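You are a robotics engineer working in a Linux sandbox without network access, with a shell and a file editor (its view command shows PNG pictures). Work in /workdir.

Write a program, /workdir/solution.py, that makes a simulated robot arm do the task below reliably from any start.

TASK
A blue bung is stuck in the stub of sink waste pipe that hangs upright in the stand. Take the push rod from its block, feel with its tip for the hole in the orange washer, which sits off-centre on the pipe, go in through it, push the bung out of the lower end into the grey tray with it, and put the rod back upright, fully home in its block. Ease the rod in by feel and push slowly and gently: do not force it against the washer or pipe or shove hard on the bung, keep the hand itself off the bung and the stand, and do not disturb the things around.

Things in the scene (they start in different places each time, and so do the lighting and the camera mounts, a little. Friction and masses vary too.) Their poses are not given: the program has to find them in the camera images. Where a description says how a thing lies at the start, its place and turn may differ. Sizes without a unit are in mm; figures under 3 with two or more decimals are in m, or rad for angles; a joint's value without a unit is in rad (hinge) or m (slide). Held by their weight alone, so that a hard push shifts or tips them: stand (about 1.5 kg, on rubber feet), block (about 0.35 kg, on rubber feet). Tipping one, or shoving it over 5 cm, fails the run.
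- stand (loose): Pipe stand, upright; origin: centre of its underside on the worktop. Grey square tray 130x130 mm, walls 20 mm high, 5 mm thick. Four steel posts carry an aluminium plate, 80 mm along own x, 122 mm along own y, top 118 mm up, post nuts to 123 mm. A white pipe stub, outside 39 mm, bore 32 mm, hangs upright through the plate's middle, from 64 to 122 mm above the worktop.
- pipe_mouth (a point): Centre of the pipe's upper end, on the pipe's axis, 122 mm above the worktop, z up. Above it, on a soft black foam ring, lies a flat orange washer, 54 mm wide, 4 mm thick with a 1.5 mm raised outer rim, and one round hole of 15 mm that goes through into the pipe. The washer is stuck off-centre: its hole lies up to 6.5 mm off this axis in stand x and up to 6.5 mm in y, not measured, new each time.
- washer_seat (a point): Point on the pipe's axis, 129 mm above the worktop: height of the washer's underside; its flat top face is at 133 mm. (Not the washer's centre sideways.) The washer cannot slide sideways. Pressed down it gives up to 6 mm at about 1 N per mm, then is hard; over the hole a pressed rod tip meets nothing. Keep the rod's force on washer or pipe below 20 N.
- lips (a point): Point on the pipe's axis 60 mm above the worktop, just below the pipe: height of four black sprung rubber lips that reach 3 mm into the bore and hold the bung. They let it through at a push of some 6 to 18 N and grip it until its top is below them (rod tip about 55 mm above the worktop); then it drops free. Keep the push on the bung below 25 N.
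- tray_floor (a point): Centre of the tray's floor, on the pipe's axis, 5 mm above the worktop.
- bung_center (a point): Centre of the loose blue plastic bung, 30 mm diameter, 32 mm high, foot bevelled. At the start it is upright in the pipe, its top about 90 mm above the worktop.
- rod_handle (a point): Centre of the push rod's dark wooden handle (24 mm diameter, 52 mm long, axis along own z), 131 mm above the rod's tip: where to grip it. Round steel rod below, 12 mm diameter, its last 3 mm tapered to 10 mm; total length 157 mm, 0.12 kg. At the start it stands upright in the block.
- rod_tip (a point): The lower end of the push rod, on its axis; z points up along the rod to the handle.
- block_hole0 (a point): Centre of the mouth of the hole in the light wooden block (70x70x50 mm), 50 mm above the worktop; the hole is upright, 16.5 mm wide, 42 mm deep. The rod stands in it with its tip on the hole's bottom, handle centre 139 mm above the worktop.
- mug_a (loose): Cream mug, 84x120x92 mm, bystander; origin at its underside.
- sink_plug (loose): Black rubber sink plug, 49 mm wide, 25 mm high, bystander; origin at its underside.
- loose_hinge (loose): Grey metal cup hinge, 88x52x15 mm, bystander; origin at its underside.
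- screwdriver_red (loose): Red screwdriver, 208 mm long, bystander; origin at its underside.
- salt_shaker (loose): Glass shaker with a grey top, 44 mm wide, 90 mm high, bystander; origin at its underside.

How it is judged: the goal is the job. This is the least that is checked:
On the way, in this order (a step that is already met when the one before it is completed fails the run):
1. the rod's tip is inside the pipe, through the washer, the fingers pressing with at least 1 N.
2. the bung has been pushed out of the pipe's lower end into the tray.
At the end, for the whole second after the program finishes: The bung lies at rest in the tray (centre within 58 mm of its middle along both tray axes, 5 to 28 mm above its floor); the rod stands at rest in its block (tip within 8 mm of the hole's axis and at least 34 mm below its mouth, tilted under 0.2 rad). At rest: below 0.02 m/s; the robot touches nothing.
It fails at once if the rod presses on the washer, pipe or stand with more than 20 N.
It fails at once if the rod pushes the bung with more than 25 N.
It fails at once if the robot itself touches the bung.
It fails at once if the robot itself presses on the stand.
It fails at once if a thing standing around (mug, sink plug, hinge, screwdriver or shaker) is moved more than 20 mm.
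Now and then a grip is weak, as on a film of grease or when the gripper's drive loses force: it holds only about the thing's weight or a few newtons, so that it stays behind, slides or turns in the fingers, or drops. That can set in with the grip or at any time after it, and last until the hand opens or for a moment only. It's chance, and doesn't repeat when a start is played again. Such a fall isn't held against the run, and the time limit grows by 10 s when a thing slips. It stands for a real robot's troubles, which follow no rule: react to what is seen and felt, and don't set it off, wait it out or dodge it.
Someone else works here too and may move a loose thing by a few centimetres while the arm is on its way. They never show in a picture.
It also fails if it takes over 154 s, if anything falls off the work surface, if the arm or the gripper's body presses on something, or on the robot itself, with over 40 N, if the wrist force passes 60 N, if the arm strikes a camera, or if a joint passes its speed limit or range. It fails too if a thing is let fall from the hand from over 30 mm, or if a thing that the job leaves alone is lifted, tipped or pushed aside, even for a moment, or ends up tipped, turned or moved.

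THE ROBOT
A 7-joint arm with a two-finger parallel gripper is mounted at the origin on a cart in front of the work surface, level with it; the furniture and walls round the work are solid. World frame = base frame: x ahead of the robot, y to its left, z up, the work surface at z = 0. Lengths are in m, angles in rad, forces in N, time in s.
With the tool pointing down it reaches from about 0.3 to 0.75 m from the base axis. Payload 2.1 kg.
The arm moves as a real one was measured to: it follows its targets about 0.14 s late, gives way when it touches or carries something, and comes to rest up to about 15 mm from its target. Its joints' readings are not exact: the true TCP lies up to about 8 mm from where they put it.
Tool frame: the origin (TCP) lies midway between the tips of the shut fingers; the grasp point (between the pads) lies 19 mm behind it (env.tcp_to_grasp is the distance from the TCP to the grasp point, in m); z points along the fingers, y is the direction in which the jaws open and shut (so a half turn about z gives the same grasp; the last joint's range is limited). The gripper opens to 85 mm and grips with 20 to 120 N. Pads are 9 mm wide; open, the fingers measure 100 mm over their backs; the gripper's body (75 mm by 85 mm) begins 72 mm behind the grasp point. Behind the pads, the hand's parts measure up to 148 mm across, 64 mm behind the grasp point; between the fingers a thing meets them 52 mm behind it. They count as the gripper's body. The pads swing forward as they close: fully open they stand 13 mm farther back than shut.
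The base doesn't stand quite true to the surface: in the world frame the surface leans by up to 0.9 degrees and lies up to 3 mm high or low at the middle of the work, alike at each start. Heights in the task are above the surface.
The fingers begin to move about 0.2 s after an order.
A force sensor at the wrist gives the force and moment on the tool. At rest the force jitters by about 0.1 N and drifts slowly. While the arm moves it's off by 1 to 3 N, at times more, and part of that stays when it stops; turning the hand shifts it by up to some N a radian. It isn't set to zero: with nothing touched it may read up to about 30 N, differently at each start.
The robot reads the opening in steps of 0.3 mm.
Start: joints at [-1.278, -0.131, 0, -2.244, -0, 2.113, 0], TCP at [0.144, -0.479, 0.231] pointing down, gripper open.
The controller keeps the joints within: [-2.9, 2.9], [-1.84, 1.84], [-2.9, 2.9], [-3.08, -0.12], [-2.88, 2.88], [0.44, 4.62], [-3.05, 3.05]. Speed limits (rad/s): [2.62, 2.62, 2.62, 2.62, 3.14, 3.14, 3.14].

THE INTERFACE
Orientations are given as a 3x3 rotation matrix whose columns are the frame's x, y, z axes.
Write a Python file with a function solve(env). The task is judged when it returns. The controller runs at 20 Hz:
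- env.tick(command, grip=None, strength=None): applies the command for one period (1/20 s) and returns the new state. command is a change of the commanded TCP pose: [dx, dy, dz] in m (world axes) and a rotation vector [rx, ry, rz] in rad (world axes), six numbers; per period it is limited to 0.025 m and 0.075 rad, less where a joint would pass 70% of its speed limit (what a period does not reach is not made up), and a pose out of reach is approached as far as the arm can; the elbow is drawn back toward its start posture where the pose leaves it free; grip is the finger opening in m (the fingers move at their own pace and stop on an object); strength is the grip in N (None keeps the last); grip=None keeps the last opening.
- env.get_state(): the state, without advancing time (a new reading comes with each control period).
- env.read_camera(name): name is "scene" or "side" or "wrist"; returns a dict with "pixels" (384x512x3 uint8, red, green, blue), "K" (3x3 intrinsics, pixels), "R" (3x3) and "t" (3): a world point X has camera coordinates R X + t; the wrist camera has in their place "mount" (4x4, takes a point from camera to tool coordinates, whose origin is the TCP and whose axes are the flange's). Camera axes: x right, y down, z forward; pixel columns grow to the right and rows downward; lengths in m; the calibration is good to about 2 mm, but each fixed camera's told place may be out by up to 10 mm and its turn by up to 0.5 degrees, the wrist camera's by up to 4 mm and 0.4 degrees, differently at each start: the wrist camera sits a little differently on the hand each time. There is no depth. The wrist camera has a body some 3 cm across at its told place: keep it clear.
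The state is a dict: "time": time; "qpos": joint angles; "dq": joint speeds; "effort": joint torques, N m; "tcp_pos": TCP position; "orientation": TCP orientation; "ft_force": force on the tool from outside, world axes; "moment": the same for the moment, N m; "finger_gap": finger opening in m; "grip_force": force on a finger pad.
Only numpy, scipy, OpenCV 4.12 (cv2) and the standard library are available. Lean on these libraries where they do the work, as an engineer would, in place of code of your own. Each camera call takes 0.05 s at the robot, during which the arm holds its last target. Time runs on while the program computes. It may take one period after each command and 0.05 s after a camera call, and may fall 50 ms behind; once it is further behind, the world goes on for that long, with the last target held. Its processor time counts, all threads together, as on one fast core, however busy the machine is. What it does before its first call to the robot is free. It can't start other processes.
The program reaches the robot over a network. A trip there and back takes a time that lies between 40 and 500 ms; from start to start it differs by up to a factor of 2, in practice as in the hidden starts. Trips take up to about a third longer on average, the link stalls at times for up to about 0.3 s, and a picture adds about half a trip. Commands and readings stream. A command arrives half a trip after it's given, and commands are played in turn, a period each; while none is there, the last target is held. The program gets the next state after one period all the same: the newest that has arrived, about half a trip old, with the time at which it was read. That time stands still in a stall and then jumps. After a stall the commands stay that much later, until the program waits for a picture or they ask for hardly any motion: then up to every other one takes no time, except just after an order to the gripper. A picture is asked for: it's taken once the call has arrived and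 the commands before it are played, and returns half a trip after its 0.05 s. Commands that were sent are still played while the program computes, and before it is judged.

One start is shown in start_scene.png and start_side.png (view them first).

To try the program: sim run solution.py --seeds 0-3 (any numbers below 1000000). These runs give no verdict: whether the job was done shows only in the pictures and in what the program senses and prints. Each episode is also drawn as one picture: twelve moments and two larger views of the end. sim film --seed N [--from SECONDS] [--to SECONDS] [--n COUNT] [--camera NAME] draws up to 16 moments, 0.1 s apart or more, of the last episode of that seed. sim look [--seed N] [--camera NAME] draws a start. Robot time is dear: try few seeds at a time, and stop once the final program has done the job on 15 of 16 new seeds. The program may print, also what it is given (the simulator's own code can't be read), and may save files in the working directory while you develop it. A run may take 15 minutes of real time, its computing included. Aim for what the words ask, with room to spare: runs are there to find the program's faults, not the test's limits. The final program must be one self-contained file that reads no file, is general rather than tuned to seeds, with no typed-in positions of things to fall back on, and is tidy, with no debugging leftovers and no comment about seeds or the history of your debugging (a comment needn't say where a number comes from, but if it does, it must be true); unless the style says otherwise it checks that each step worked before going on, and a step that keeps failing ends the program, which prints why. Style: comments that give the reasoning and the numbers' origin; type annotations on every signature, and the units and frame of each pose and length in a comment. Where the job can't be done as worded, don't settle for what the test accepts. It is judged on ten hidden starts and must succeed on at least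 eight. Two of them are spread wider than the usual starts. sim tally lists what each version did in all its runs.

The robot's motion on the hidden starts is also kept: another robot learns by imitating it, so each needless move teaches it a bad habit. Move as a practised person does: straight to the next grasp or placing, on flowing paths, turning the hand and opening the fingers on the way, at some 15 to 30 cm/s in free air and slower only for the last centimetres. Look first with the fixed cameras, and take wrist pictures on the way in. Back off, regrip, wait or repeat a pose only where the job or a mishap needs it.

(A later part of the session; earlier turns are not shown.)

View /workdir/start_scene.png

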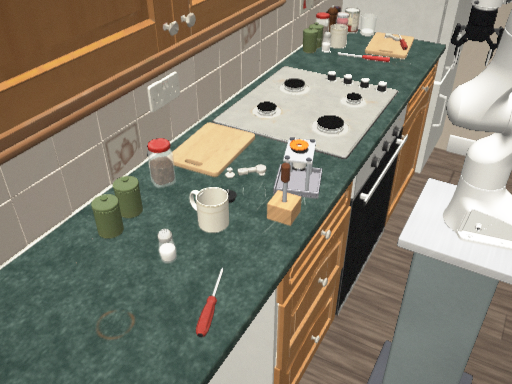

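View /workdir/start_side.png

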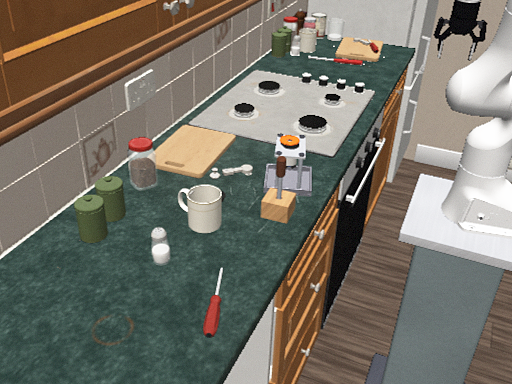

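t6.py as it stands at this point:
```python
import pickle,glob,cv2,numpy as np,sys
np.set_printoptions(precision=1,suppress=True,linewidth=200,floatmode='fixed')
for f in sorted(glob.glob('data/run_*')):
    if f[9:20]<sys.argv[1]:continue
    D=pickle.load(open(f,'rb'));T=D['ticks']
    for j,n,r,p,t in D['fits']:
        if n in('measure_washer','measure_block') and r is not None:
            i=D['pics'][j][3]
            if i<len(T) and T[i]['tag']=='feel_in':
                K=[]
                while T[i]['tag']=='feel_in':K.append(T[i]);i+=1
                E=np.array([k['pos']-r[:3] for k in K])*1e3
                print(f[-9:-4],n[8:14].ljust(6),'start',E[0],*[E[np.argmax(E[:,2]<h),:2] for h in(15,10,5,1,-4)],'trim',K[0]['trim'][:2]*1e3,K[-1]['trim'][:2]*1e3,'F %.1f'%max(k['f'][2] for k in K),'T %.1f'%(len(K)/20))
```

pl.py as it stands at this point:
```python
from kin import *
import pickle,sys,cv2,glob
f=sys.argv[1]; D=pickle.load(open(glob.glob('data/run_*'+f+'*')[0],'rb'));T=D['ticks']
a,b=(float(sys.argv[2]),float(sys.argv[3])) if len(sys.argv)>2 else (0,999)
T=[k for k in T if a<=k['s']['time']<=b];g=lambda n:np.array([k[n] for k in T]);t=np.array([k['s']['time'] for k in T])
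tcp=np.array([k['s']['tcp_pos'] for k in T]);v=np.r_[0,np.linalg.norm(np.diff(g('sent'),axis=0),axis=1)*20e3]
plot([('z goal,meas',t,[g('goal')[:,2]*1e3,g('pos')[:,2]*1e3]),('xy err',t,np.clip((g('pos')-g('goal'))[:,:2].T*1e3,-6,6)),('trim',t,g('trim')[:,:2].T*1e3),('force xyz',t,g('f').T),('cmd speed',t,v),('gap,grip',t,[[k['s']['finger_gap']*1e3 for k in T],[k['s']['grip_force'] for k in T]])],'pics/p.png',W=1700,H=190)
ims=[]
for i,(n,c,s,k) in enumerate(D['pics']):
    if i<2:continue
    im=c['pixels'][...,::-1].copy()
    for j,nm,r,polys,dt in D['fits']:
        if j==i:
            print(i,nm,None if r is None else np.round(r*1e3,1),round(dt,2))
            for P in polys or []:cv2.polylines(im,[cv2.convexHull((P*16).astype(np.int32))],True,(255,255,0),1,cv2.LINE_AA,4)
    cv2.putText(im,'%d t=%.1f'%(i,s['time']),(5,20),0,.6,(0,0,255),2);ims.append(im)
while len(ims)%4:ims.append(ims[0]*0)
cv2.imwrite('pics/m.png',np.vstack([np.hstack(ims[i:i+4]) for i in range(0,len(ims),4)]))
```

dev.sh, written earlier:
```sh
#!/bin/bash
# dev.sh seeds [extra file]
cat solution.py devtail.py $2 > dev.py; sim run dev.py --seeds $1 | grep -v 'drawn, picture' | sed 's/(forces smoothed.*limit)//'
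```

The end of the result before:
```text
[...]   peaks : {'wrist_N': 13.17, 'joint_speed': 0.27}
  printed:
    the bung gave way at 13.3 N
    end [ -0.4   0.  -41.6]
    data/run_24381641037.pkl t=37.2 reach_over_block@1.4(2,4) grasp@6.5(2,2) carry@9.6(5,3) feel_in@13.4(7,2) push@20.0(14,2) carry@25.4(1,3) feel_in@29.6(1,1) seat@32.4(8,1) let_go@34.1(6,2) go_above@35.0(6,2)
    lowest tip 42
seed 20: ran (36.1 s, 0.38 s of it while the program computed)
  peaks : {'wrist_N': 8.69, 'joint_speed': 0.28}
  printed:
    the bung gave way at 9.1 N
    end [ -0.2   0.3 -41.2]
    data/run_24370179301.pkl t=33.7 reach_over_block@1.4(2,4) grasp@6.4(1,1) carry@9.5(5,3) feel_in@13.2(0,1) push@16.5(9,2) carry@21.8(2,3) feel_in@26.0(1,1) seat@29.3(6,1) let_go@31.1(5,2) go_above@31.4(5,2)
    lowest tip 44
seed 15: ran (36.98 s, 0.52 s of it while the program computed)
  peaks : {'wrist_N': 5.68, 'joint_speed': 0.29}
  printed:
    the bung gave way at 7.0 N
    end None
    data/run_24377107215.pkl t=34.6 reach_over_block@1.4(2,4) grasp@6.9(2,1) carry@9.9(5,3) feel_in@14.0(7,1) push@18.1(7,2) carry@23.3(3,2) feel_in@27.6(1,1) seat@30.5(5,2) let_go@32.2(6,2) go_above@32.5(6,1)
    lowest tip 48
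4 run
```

```bash
cd /workdir; python3 t6.py 243; python3 pl.py 24377107215; cp pics/m.png pics/m2.png; python3 pl.py 24381641037 13 27; python3 -c "
import cv2,numpy as np
cv2.imwrite('pics/m.png',np.vstack([cv2.imread('pics/m2.png')[:384],cv2.imread('pics/m.png')[:384]]))"
```

View /workdir/pics/m.png

View /workdir/pics/p.png

```text
79301 washer start [ 2.0 -2.0 31.0] [ 0.4 -2.9] [ 0.2 -2.8] [ 0.0 -1.8] [-0.0 -0.5] [ 0.1 -0.2] trim [2.6 0.2] [2.3 3.1] F 0.5 T 3.4
79301 block  start [-3.2 -0.3 29.7] [-1.6  2.5] [-1.1  2.7] [-0.5  1.4] [ 0.3 -0.5] [ 0.3 -0.4] trim [2.4 0.9] [ 2.8 -0.6] F 1.1 T 3.4
61559 washer start [-2.1  0.7 33.3] [-0.1 -0.9] [-0.0 -0.9] [-0.2 -0.9] [-0.1 -0.4] [ 0.0 -0.4] trim [ 2.6 -0.0] [2.7 1.0] F 0.5 T 2.6
61559 block  start [-2.5 -2.2 32.4] [-1.4  1.7] [-1.2  2.1] [-0.8  1.4] [-0.2  0.5] [-0.2  0.5] trim [2.2 1.4] [ 3.4 -0.7] F 0.8 T 3.2
07215 washer start [ -0.1 -18.0  28.6] [ 1.0 -4.0] [ 1.8 -3.6] [ 1.0 -2.6] [ 0.1 -0.6] [1.5 0.5] trim [2.4 0.9] [-0.7  4.5] F 6.9 T 4.2
07215 block  start [-1.9 -1.1 30.7] [-0.2  0.5] [0.4 0.5] [ 1.1 -0.3] [ 1.3 -0.9] [ 0.8 -0.8] trim [1.8 1.8] [0.3 2.5] F 0.6 T 2.9
41037 washer start [ -4.5 -21.6  31.2] [ 0.4 -4.4] [ 0.8 -3.9] [ 0.6 -3.9] [-0.2 -0.5] [1.3 2.9] trim [2.6 0.4] [-0.4  4.4] F 7.2 T 6.6
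41037 block  start [-1.4 -2.9 28.8] [-0.2 -0.3] [ 0.1 -0.1] [ 0.5 -0.5] [ 0.5 -0.6] [ 0.4 -0.6] trim [2.3 1.3] [1.6 2.0] F 0.9 T 2.8
2 measure_mount [-0.4 -3.3  3.1] 0.03
2 measure_block [ 431.5  438.2   52.2 1321.5] 0.06
2 measure_standing_rod [430.3 437.7 141.6] 0.01
3 measure_held_rod [ -2.9   0.3 -19.9   7.9   5.3] 0.02
3 measure_washer [486.5 199.5 134.5] 0.01
4 measure_held_rod [ -3.1   0.3 -20.3  11.8  -1. ] 0.02
4 measure_block [ 430.   438.7   52.7 1320.7] 0.13
5 measure_block [ 429.6  438.7   52.9 1320.2] 0.06
5 measure_standing_rod None 0.02
5 measure_standing_rod None 0.04
2 measure_mount [-1.   2.4  2.3] 0.03
2 measure_block [497.  282.   49.8 716.7] 0.06
2 measure_standing_rod [496.5 281.  139.3] 0.01
3 measure_held_rod [ -3.1  -0.  -19.9   8.9  10.3] 0.02
3 measure_washer [560.5 103.6 133.5] 0.02
4 measure_held_rod [ -3.1   0.1 -19.8   7.9   4.7] 0.02
4 measure_block [496.3 282.9  51.2 715.5] 0.11
5 measure_block [496.1 282.9  51.1 714.9] 0.1
5 measure_standing_rod [498.5 282.8 140.5] 0.01
```

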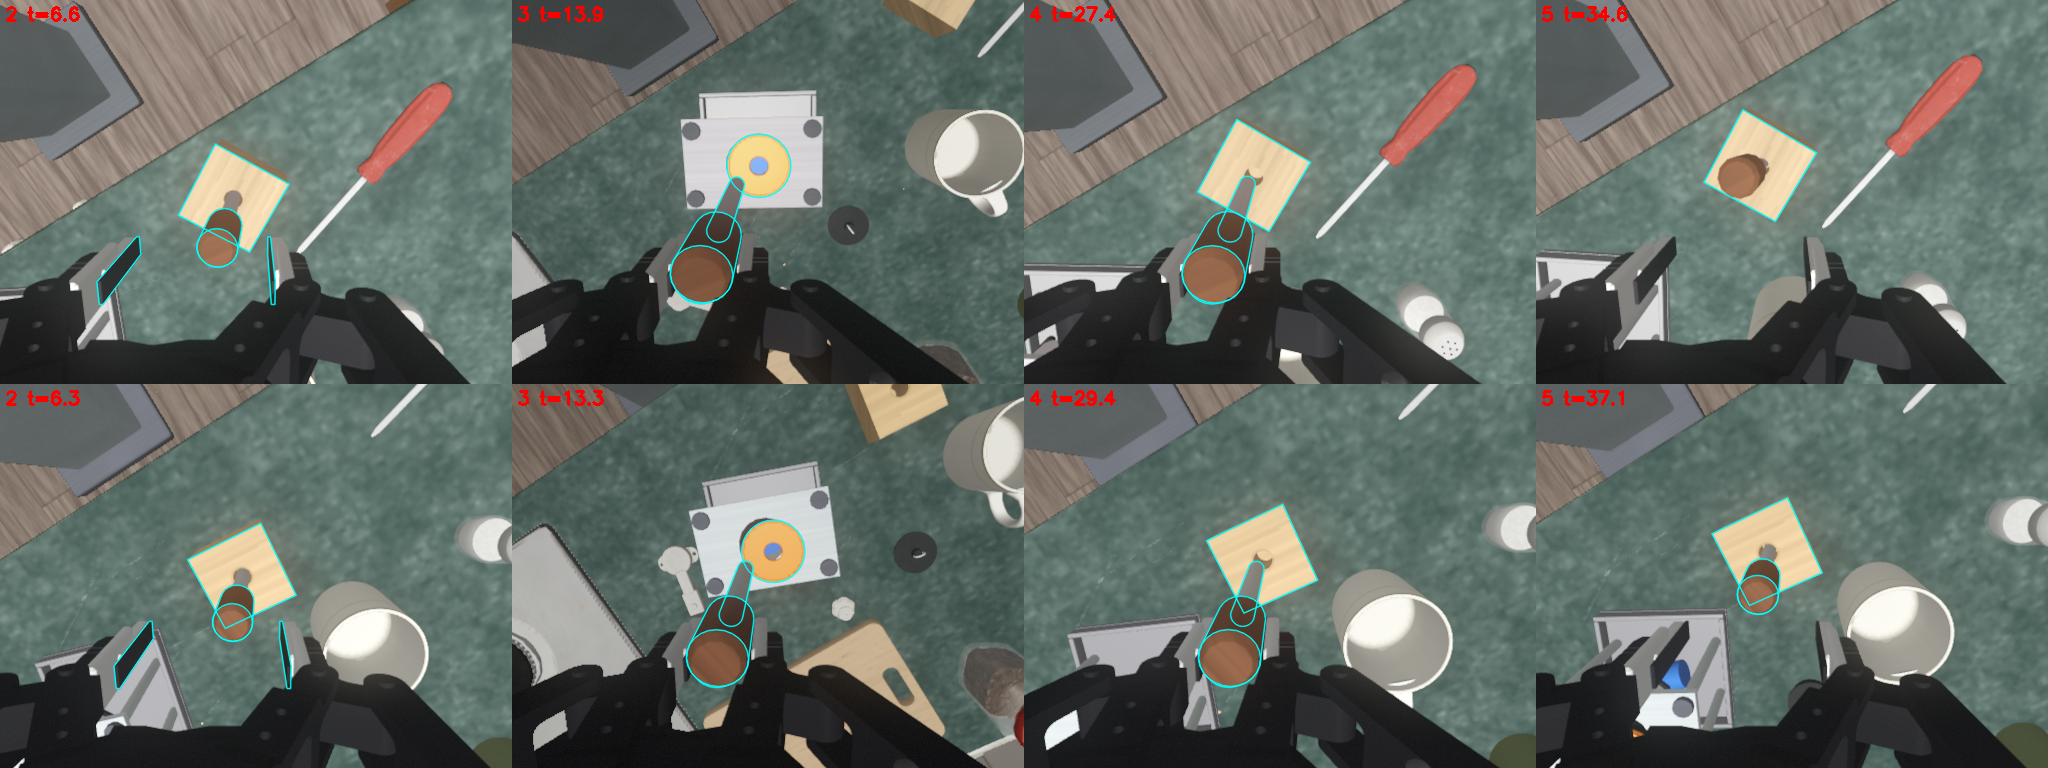

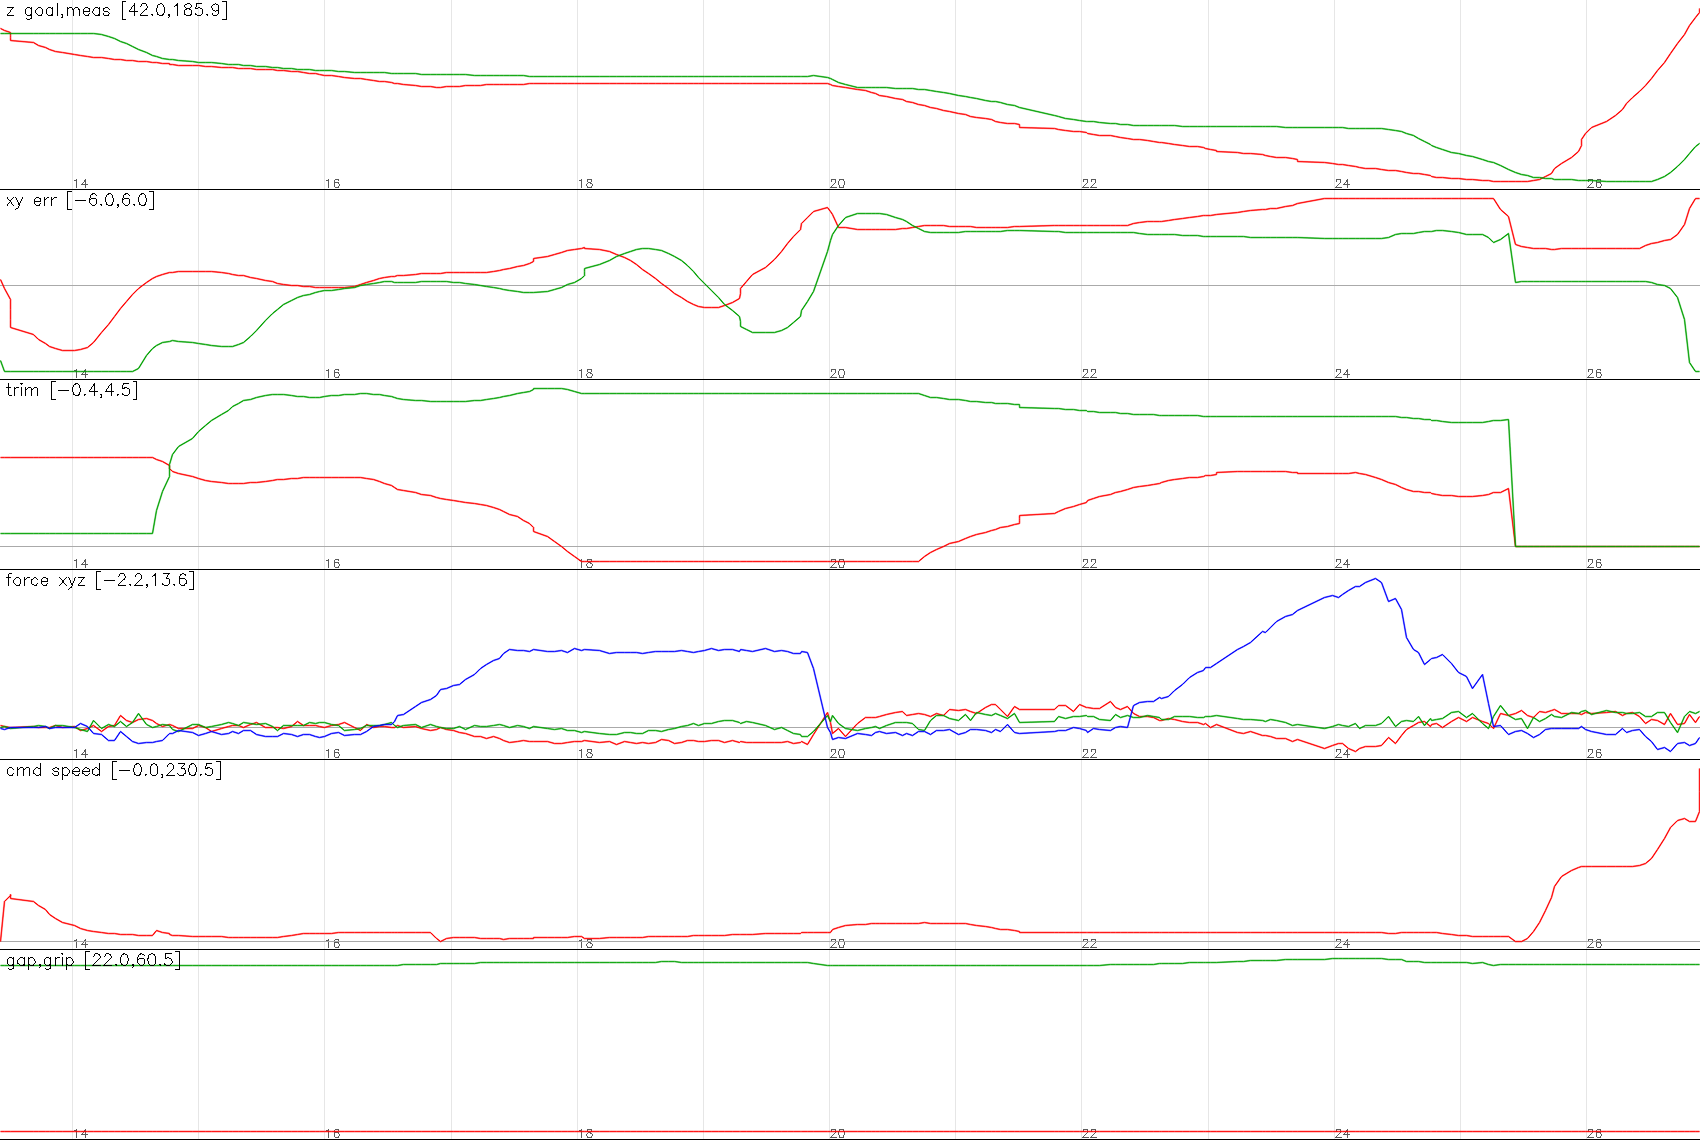

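```bash
cd /workdir; sim film --seed 15 --from 32.4 --to 34.2 --n 12 --camera wrist; cat > h1.py <<'E'

np.set_printoptions(precision=1,suppress=True,floatmode='fixed')
_fi=Job.feel_in
def _probe(self,label,mouth):
    t,w=self.wrist_views(); pads=[t.project(p.points) for p in pad_parts(.022)]
    r=measure_held_rod(t,self.rod,pads); hid=pads+[t.project(p.points) for p in rod_parts(r)]
    m=(measure_washer if mouth[2]>.1 else measure_block)(w,mouth,hid); s=self.arm.state
    print(label,'hole-est',(m-mouth)*1e3,'tip change',(r.tip-self.rod.tip)*1e3,'tip-hole',(s['tcp_pos']+s['orientation']@r.tip-m)*1e3)
def _fi2(self,mouth):
    self.arm.wait(1); _probe(self,'hover',mouth); self.arm.lead(self.rod.tip)
    c=self.arm.creep; done=[]
    def creep(aim,sink):
        if not done and self.arm.goal[2]<mouth[2]+.003:
            done.append(1); self.arm.wait(.7); _probe(self,'low  ',mouth)
        c(aim,sink)
    self.arm.creep=creep; r=_fi(self,mouth); self.arm.creep=c
    print('in at',(self.arm.position-mouth)*1e3); self.arm.wait(.7); _probe(self,'in   ',mouth); return r
Job.feel_in=_fi2
_g=Job.grasp
def _g2(self,rod,ip):
    r=_g(self,rod,ip); print('grasp by joints',self.rod.centre*1e3, 'lean',np.degrees(np.arccos(rod.up[2]))); return r
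Job.grasp=_g2
_l=Job.look_with_rod
def _l2(self):
    r=_l(self); print('seen',self.rod.centre*1e3,self.rod.up*1e3); return r
Job.look_with_rod=_l2
E
./dev.sh 13,15,12 h1.py
```

View /workdir/pics/part_1_15.png

```text
picture: /workdir/pics/part_1_15.png
seed 13: ran (55.14 s, 1.21 s of it while the program computed)
  peaks : {'wrist_N': 13.38, 'joint_speed': 0.27}
  printed:
    grasp by joints [ -2.2   0.0 -18.4] lean 0.5932317282535041
    seen [ -3.1  -0.0 -19.8] [   9.1   10.3 -999.9]
    hover hole-est [ 0.7  3.0 -0.2] tip change [-0.0 -0.0 -0.0] tip-hole [ -5.7 -24.0  31.1]
    low   hole-est [ 2.1  8.5 -0.1] tip change [0.0 0.0 0.2] tip-hole [-2.3 -8.7  0.5]
    in at [ 1.2  8.5 -5.4]
    in    hole-est [ 2.4  9.9 -0.3] tip change [ 0.1 -0.6  0.1] tip-hole [ -0.3  -1.9 -12.7]
    the bung gave way at 13.7 N
    seen [ -3.1   0.0 -19.7] [  14.6    6.4 -999.9]
    hover hole-est [-0.1  0.0 -0.0] tip change [-0.1 -0.0  0.1] tip-hole [-2.8 -1.4 29.4]
    low   hole-est [-0.3  0.1 -0.2] tip change [0.1 0.1 0.2] tip-hole [ 0.7 -0.7  0.5]
    in at [ 0.2 -0.2 -5.5]
    in    hole-est [-0.3  0.1 -0.4] tip change [0.2 0.1 0.1] tip-hole [  0.8  -0.7 -13.3]
    end [  1.9   0.6 -42.9]
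    data/run_24539000423.pkl t=52.8 reach_over_block@1.4(2,4) grasp@6.5(2,3) carry@9.6(5,3) _fi2@13.4(0,0) feel_in@15.6(0,1) feel_in@19.2(8,2) _fi2@28.1(0,4) push@30.0(14,5) carry@35.5(1,5) _fi2@39.6(0,0) feel_in@41.9(1,1) feel_in@45.2(0,1) _fi2@46.5(1,1) seat@48.4(5,1) let_go@50.1(6,2) go_above@50.4(6,2)
    lowest tip 46
seed 15: ran (56.29 s, 1.23 s of it while the program computed)
  peaks : {'wrist_N': 7.06, 'joint_speed': 0.29}
  printed:
    grasp by joints [ -0.8   0.0 -18.9] lean 0.6369233224215838
    seen [ -2.8   0.3 -19.8] [    7.9     5.6 -1000.0]
    hover hole-est [ 1.0  2.8 -0.3] tip change [-0.0 -0.0 -0.0] tip-hole [ -0.8 -21.9  28.8]
    low   hole-est [2.7 7.7 0.2] tip change [ 0.0 -0.0 -0.3] tip-hole [-2.7 -8.4  1.6]
    in at [ 1.5  8.0 -6.1]
    in    hole-est [3.1 9.2 0.1] tip change [ 0.3 -0.7 -0.1] tip-hole [ -0.7  -1.8 -13.1]
    the bung gave way at 7.3 N
    seen [ -3.0   0.3 -20.4] [    6.0     1.4 -1000.0]
    hover hole-est [-0.0 -0.1 -0.2] tip change [0.1 0.1 0.1] tip-hole [ 0.8 -3.9 29.6]
    low   hole-est [-0.6  0.4 -0.1] tip change [0.1 0.1 0.1] tip-hole [ 2.2 -2.1  1.1]
    in at [ 0.7 -0.6 -5.2]
    in    hole-est [-0.8  0.6 -0.1] tip change [0.2 0.2 0.3] tip-hole [  1.5  -1.4 -13.8]
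    end [ -0.2   0.2 -41.6]
    data/run_24538982251.pkl t=54.0 reach_over_block@1.4(2,4) grasp@6.9(2,2) carry@10.0(5,3) _fi2@14.1(0,0) feel_in@16.2(2,1) feel_in@19.8(8,2) _fi2@28.6(1,3) push@30.3(7,6) carry@36.0(3,6) _fi2@40.4(0,0) feel_in@42.6(1,1) feel_in@46.4(0,1) _fi2@48.0(0,1) seat@49.9(6,1) let_go@51.5(5,1) go_above@51.8(5,1)
    lowest tip 48
seed 12: ran (49.46 s, 0.97 s of it while the program computed)
  peaks : {'wrist_N': 10.03, 'joint_speed': 0.21}
  printed:
    grasp by joints [ -1.3   0.0 -16.7] lean 5.196851871504831
    seen [ -1.8   0.3 -16.3] [   -7.3    -4.3 -1000.0]
    hover hole-est [0.6 2.2 0.2] tip change [-0.0 -0.0 -0.1] tip-hole [-10.9 -17.1  28.3]
    low   hole-est [ 1.4  4.9 -0.3] tip change [-0.0 -0.0  0.2] tip-hole [-0.2 -5.2  1.1]
    in at [ 1.4  2.9 -6.9]
    in    hole-est [ 1.3  5.1 -0.4] tip change [ 0.7 -0.0  0.0] tip-hole [ -0.6  -1.7 -13.4]
    the bung gave way at 11.4 N
    seen [ -1.7   0.3 -16.0] [ -13.2   -2.6 -999.9]
    hover hole-est [ 0.1 -0.1 -0.0] tip change [-0.2 -0.1 -0.2] tip-hole [-1.2 -2.8 34.0]
    low   hole-est [-0.1  0.1  0.0] tip change [ 0.1  0.1 -0.2] tip-hole [-0.7  0.9  1.9]
    in at [-0.1  0.3 -5.5]
    in    hole-est [-0.2  0.2 -0.2] tip change [ 0.1  0.0 -0.1] tip-hole [  0.1  -0.1 -12.6]
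    end [  1.6   1.0 -41.5]
    data/run_24530141740.pkl t=47.1 reach_over_block@1.3(2,3) grasp@6.4(3,1) carry@9.3(3,3) _fi2@13.2(0,0) feel_in@15.3(1,1) feel_in@18.8(7,2) _fi2@23.1(1,2) push@24.8(12,3) carry@30.0(3,4) _fi2@34.2(0,0) feel_in@36.3(1,1) feel_in@39.8(1,1) _fi2@41.1(1,1) seat@42.9(6,1) let_go@44.7(6,1) go_above@45.0(5,1)
    lowest tip 47
3 run
```

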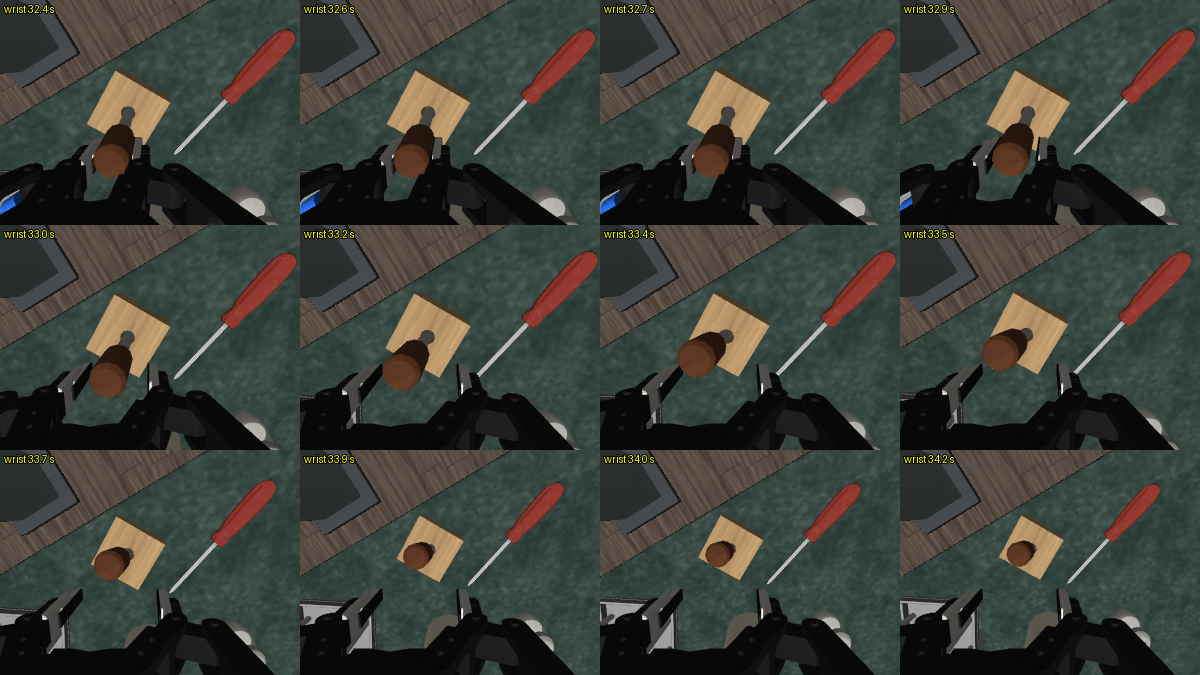

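```bash
cd /workdir; python3 - <<'E'
import pickle,numpy as np
np.set_printoptions(precision=1,suppress=True)
D=pickle.load(open('data/run_24381641037.pkl','rb'))
for k in D['ticks'][::6]:
    if 16<k['s']['time']<24:print(k['tag'],round(k['s']['time'],1),k['pos']*1e3-[560.5,103.6,133.5],k['f'])
E
cat > h2.py <<'E'

np.set_printoptions(precision=1,suppress=True,floatmode='fixed')
def _ins(self,measure,mouth):
    print('expected',mouth*1e3)
    for i in range(12):
        w,hid=self.look_with_rod(); m=measure(w,mouth,hid); print(round(self.arm.state['time'],2),m*1e3,self.arm.position*1e3)
    raise Failure('probe')
Job.insert=_ins
E
./dev.sh 13,12 h2.py
```

```text
feel_in 16.1 [-0.2 -0.2  0.1] [ 0.3  0.2 -0.4]
feel_in 16.4 [ 0.4  0.2 -1.2] [0.1 0.2 0.2]
feel_in 16.7 [ 0.7  0.2 -2.1] [0.1 0.3 2. ]
feel_in 17.0 [ 0.9  0.3 -2.8] [-0.3 -0.1  3.8]
feel_in 17.3 [ 1.1  0.3 -3.5] [-0.8  0.2  6.1]
feel_in 17.6 [ 1.2  0.3 -3.8] [-1.2 -0.   6.9]
feel_in 17.9 [ 1.1  0.4 -3.8] [-1.4 -0.3  6.9]
feel_in 18.2 [ 1.1  0.5 -3.8] [-1.4 -0.5  7. ]
feel_in 18.5 [ 1.1  0.5 -3.9] [-1.3 -0.6  6.7]
feel_in 18.8 [ 1.2  0.3 -3.9] [-1.3  0.1  7. ]
feel_in 19.1 [ 1.2  0.1 -3.9] [-1.2  0.5  7. ]
feel_in 19.3 [ 1.2  0.1 -3.8] [-1.3  0.5  7. ]
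feel_in 19.7 [ 1.1  0.5 -3.9] [-1.4 -0.5  6.7]
push 20.0 [ 0.9  3.3 -6.2] [ 0.4  0.6 -0.4]
push 20.3 [ -0.5   4.8 -13.6] [ 0.9 -0.  -0.7]
push 20.6 [ -0.4   4.1 -14.2] [ 1.1  0.5 -0.6]
push 20.9 [ -0.3   3.4 -17.6] [ 1.1  1.1 -0.3]
push 21.2 [ -0.4   3.5 -23.8] [ 1.9  1.2 -0.2]
push 21.5 [ -0.3   3.5 -29.6] [ 1.6  0.4 -0.6]
push 21.8 [ -0.3   3.4 -37.6] [ 2.   1.  -0.3]
push 22.1 [ -0.3   3.4 -41.9] [ 1.7  1.  -0. ]
push 22.4 [ -0.1   3.4 -44.9] [1.3 0.9 2. ]
push 22.7 [  0.1   3.2 -45.1] [0.8 0.8 2.8]
push 23.0 [  0.4   3.1 -45.4] [0.4 1.  5.5]
push 23.3 [  0.7   3.1 -45.7] [-0.5  0.8  7.4]
push 23.6 [  1.    3.1 -46.1] [-1.   0.5 10.1]
push 23.9 [  2.1   3.  -46.6] [-1.9 -0.  11.8]
seed 13: ran (27.43 s, 0.42 s of it while the program computed)
  peaks : {'wrist_N': 5.43, 'joint_speed': 0.27}
  printed:
    expected [557.7  84.7 133.0]
    13.38 [560.5 103.7 133.5] [555.9  82.2 164.8]
    14.46 [560.8 105.3 133.5] [555.9  82.3 164.8]
    15.46 [561.1 106.7 133.5] [555.8  82.3 164.8]
    16.48 [561.5 108.1 133.4] [555.9  82.4 164.8]
    17.55 [561.9 109.6 133.6] [555.8  82.4 164.8]
    18.69 [562.4 111.1 133.4] [555.8  82.5 164.8]
    19.74 [562.9 112.6 133.4] [555.8  82.5 164.8]
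    20.73 [563.3 114.0 133.3] [555.8  82.5 164.7]
    22.0 [563.8 115.3 133.3] [555.8  82.6 164.8]
    22.98 [564.3 117.0 133.4] [555.8  82.6 164.8]
    24.11 [564.9 118.4 133.1] [555.8  82.6 164.8]
    25.16 [565.4 120.0 133.4] [555.8  82.6 164.7]
    stopped: probe
    data/run_24621649313.pkl t=25.2 reach_over_block@1.4(3,3) grasp@6.5(2,1) carry@9.6(5,3)
    lowest tip 0
seed 12: ran (32.73 s, 0.68 s of it while the program computed)
  peaks : {'wrist_N': 3.4, 'joint_speed': 0.21}
  printed:
    the grip has faded with the tip still in the hole; standing the rod down
    the hold on the rod is lost
    expected [520.3  99.4 133.0]
    19.7 [525.9 122.3 133.7] [513.9  99.9 163.1]
    20.73 [526.2 123.5 133.6] [513.9  99.6 163.1]
    21.75 [526.5 124.5 133.8] [514.0  99.3 163.3]
    22.68 [526.9 125.5 133.6] [514.1  99.0 163.2]
    23.68 [527.4 126.3 133.4] [514.2  98.7 163.3]
    24.69 [527.7 127.3 133.5] [514.2  98.5 163.6]
    25.62 [528.1 128.1 133.3] [514.3  98.2 163.6]
    26.71 [528.5 129.1 133.6] [514.4  98.0 163.7]
    27.68 [528.9 130.0 133.4] [514.4  97.8 163.6]
    28.62 [529.3 130.8 133.3] [514.4  97.6 163.8]
    29.62 [529.7 131.7 133.5] [514.5  97.4 163.7]
    30.54 [530.2 132.6 133.5] [514.5  97.3 163.8]
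    stopped: probe
    data/run_24628501950.pkl t=30.5 reach_over_block@1.3(2,3) grasp@6.5(4,1) carry@9.5(3,1) let_go@10.3(0,0) go_above@10.6(0,1) grasp@12.9(3,2) carry@15.9(3,3)
    weak (9.7, 31) (10.3, 4) 0
    lowest tip 0
2 run
```

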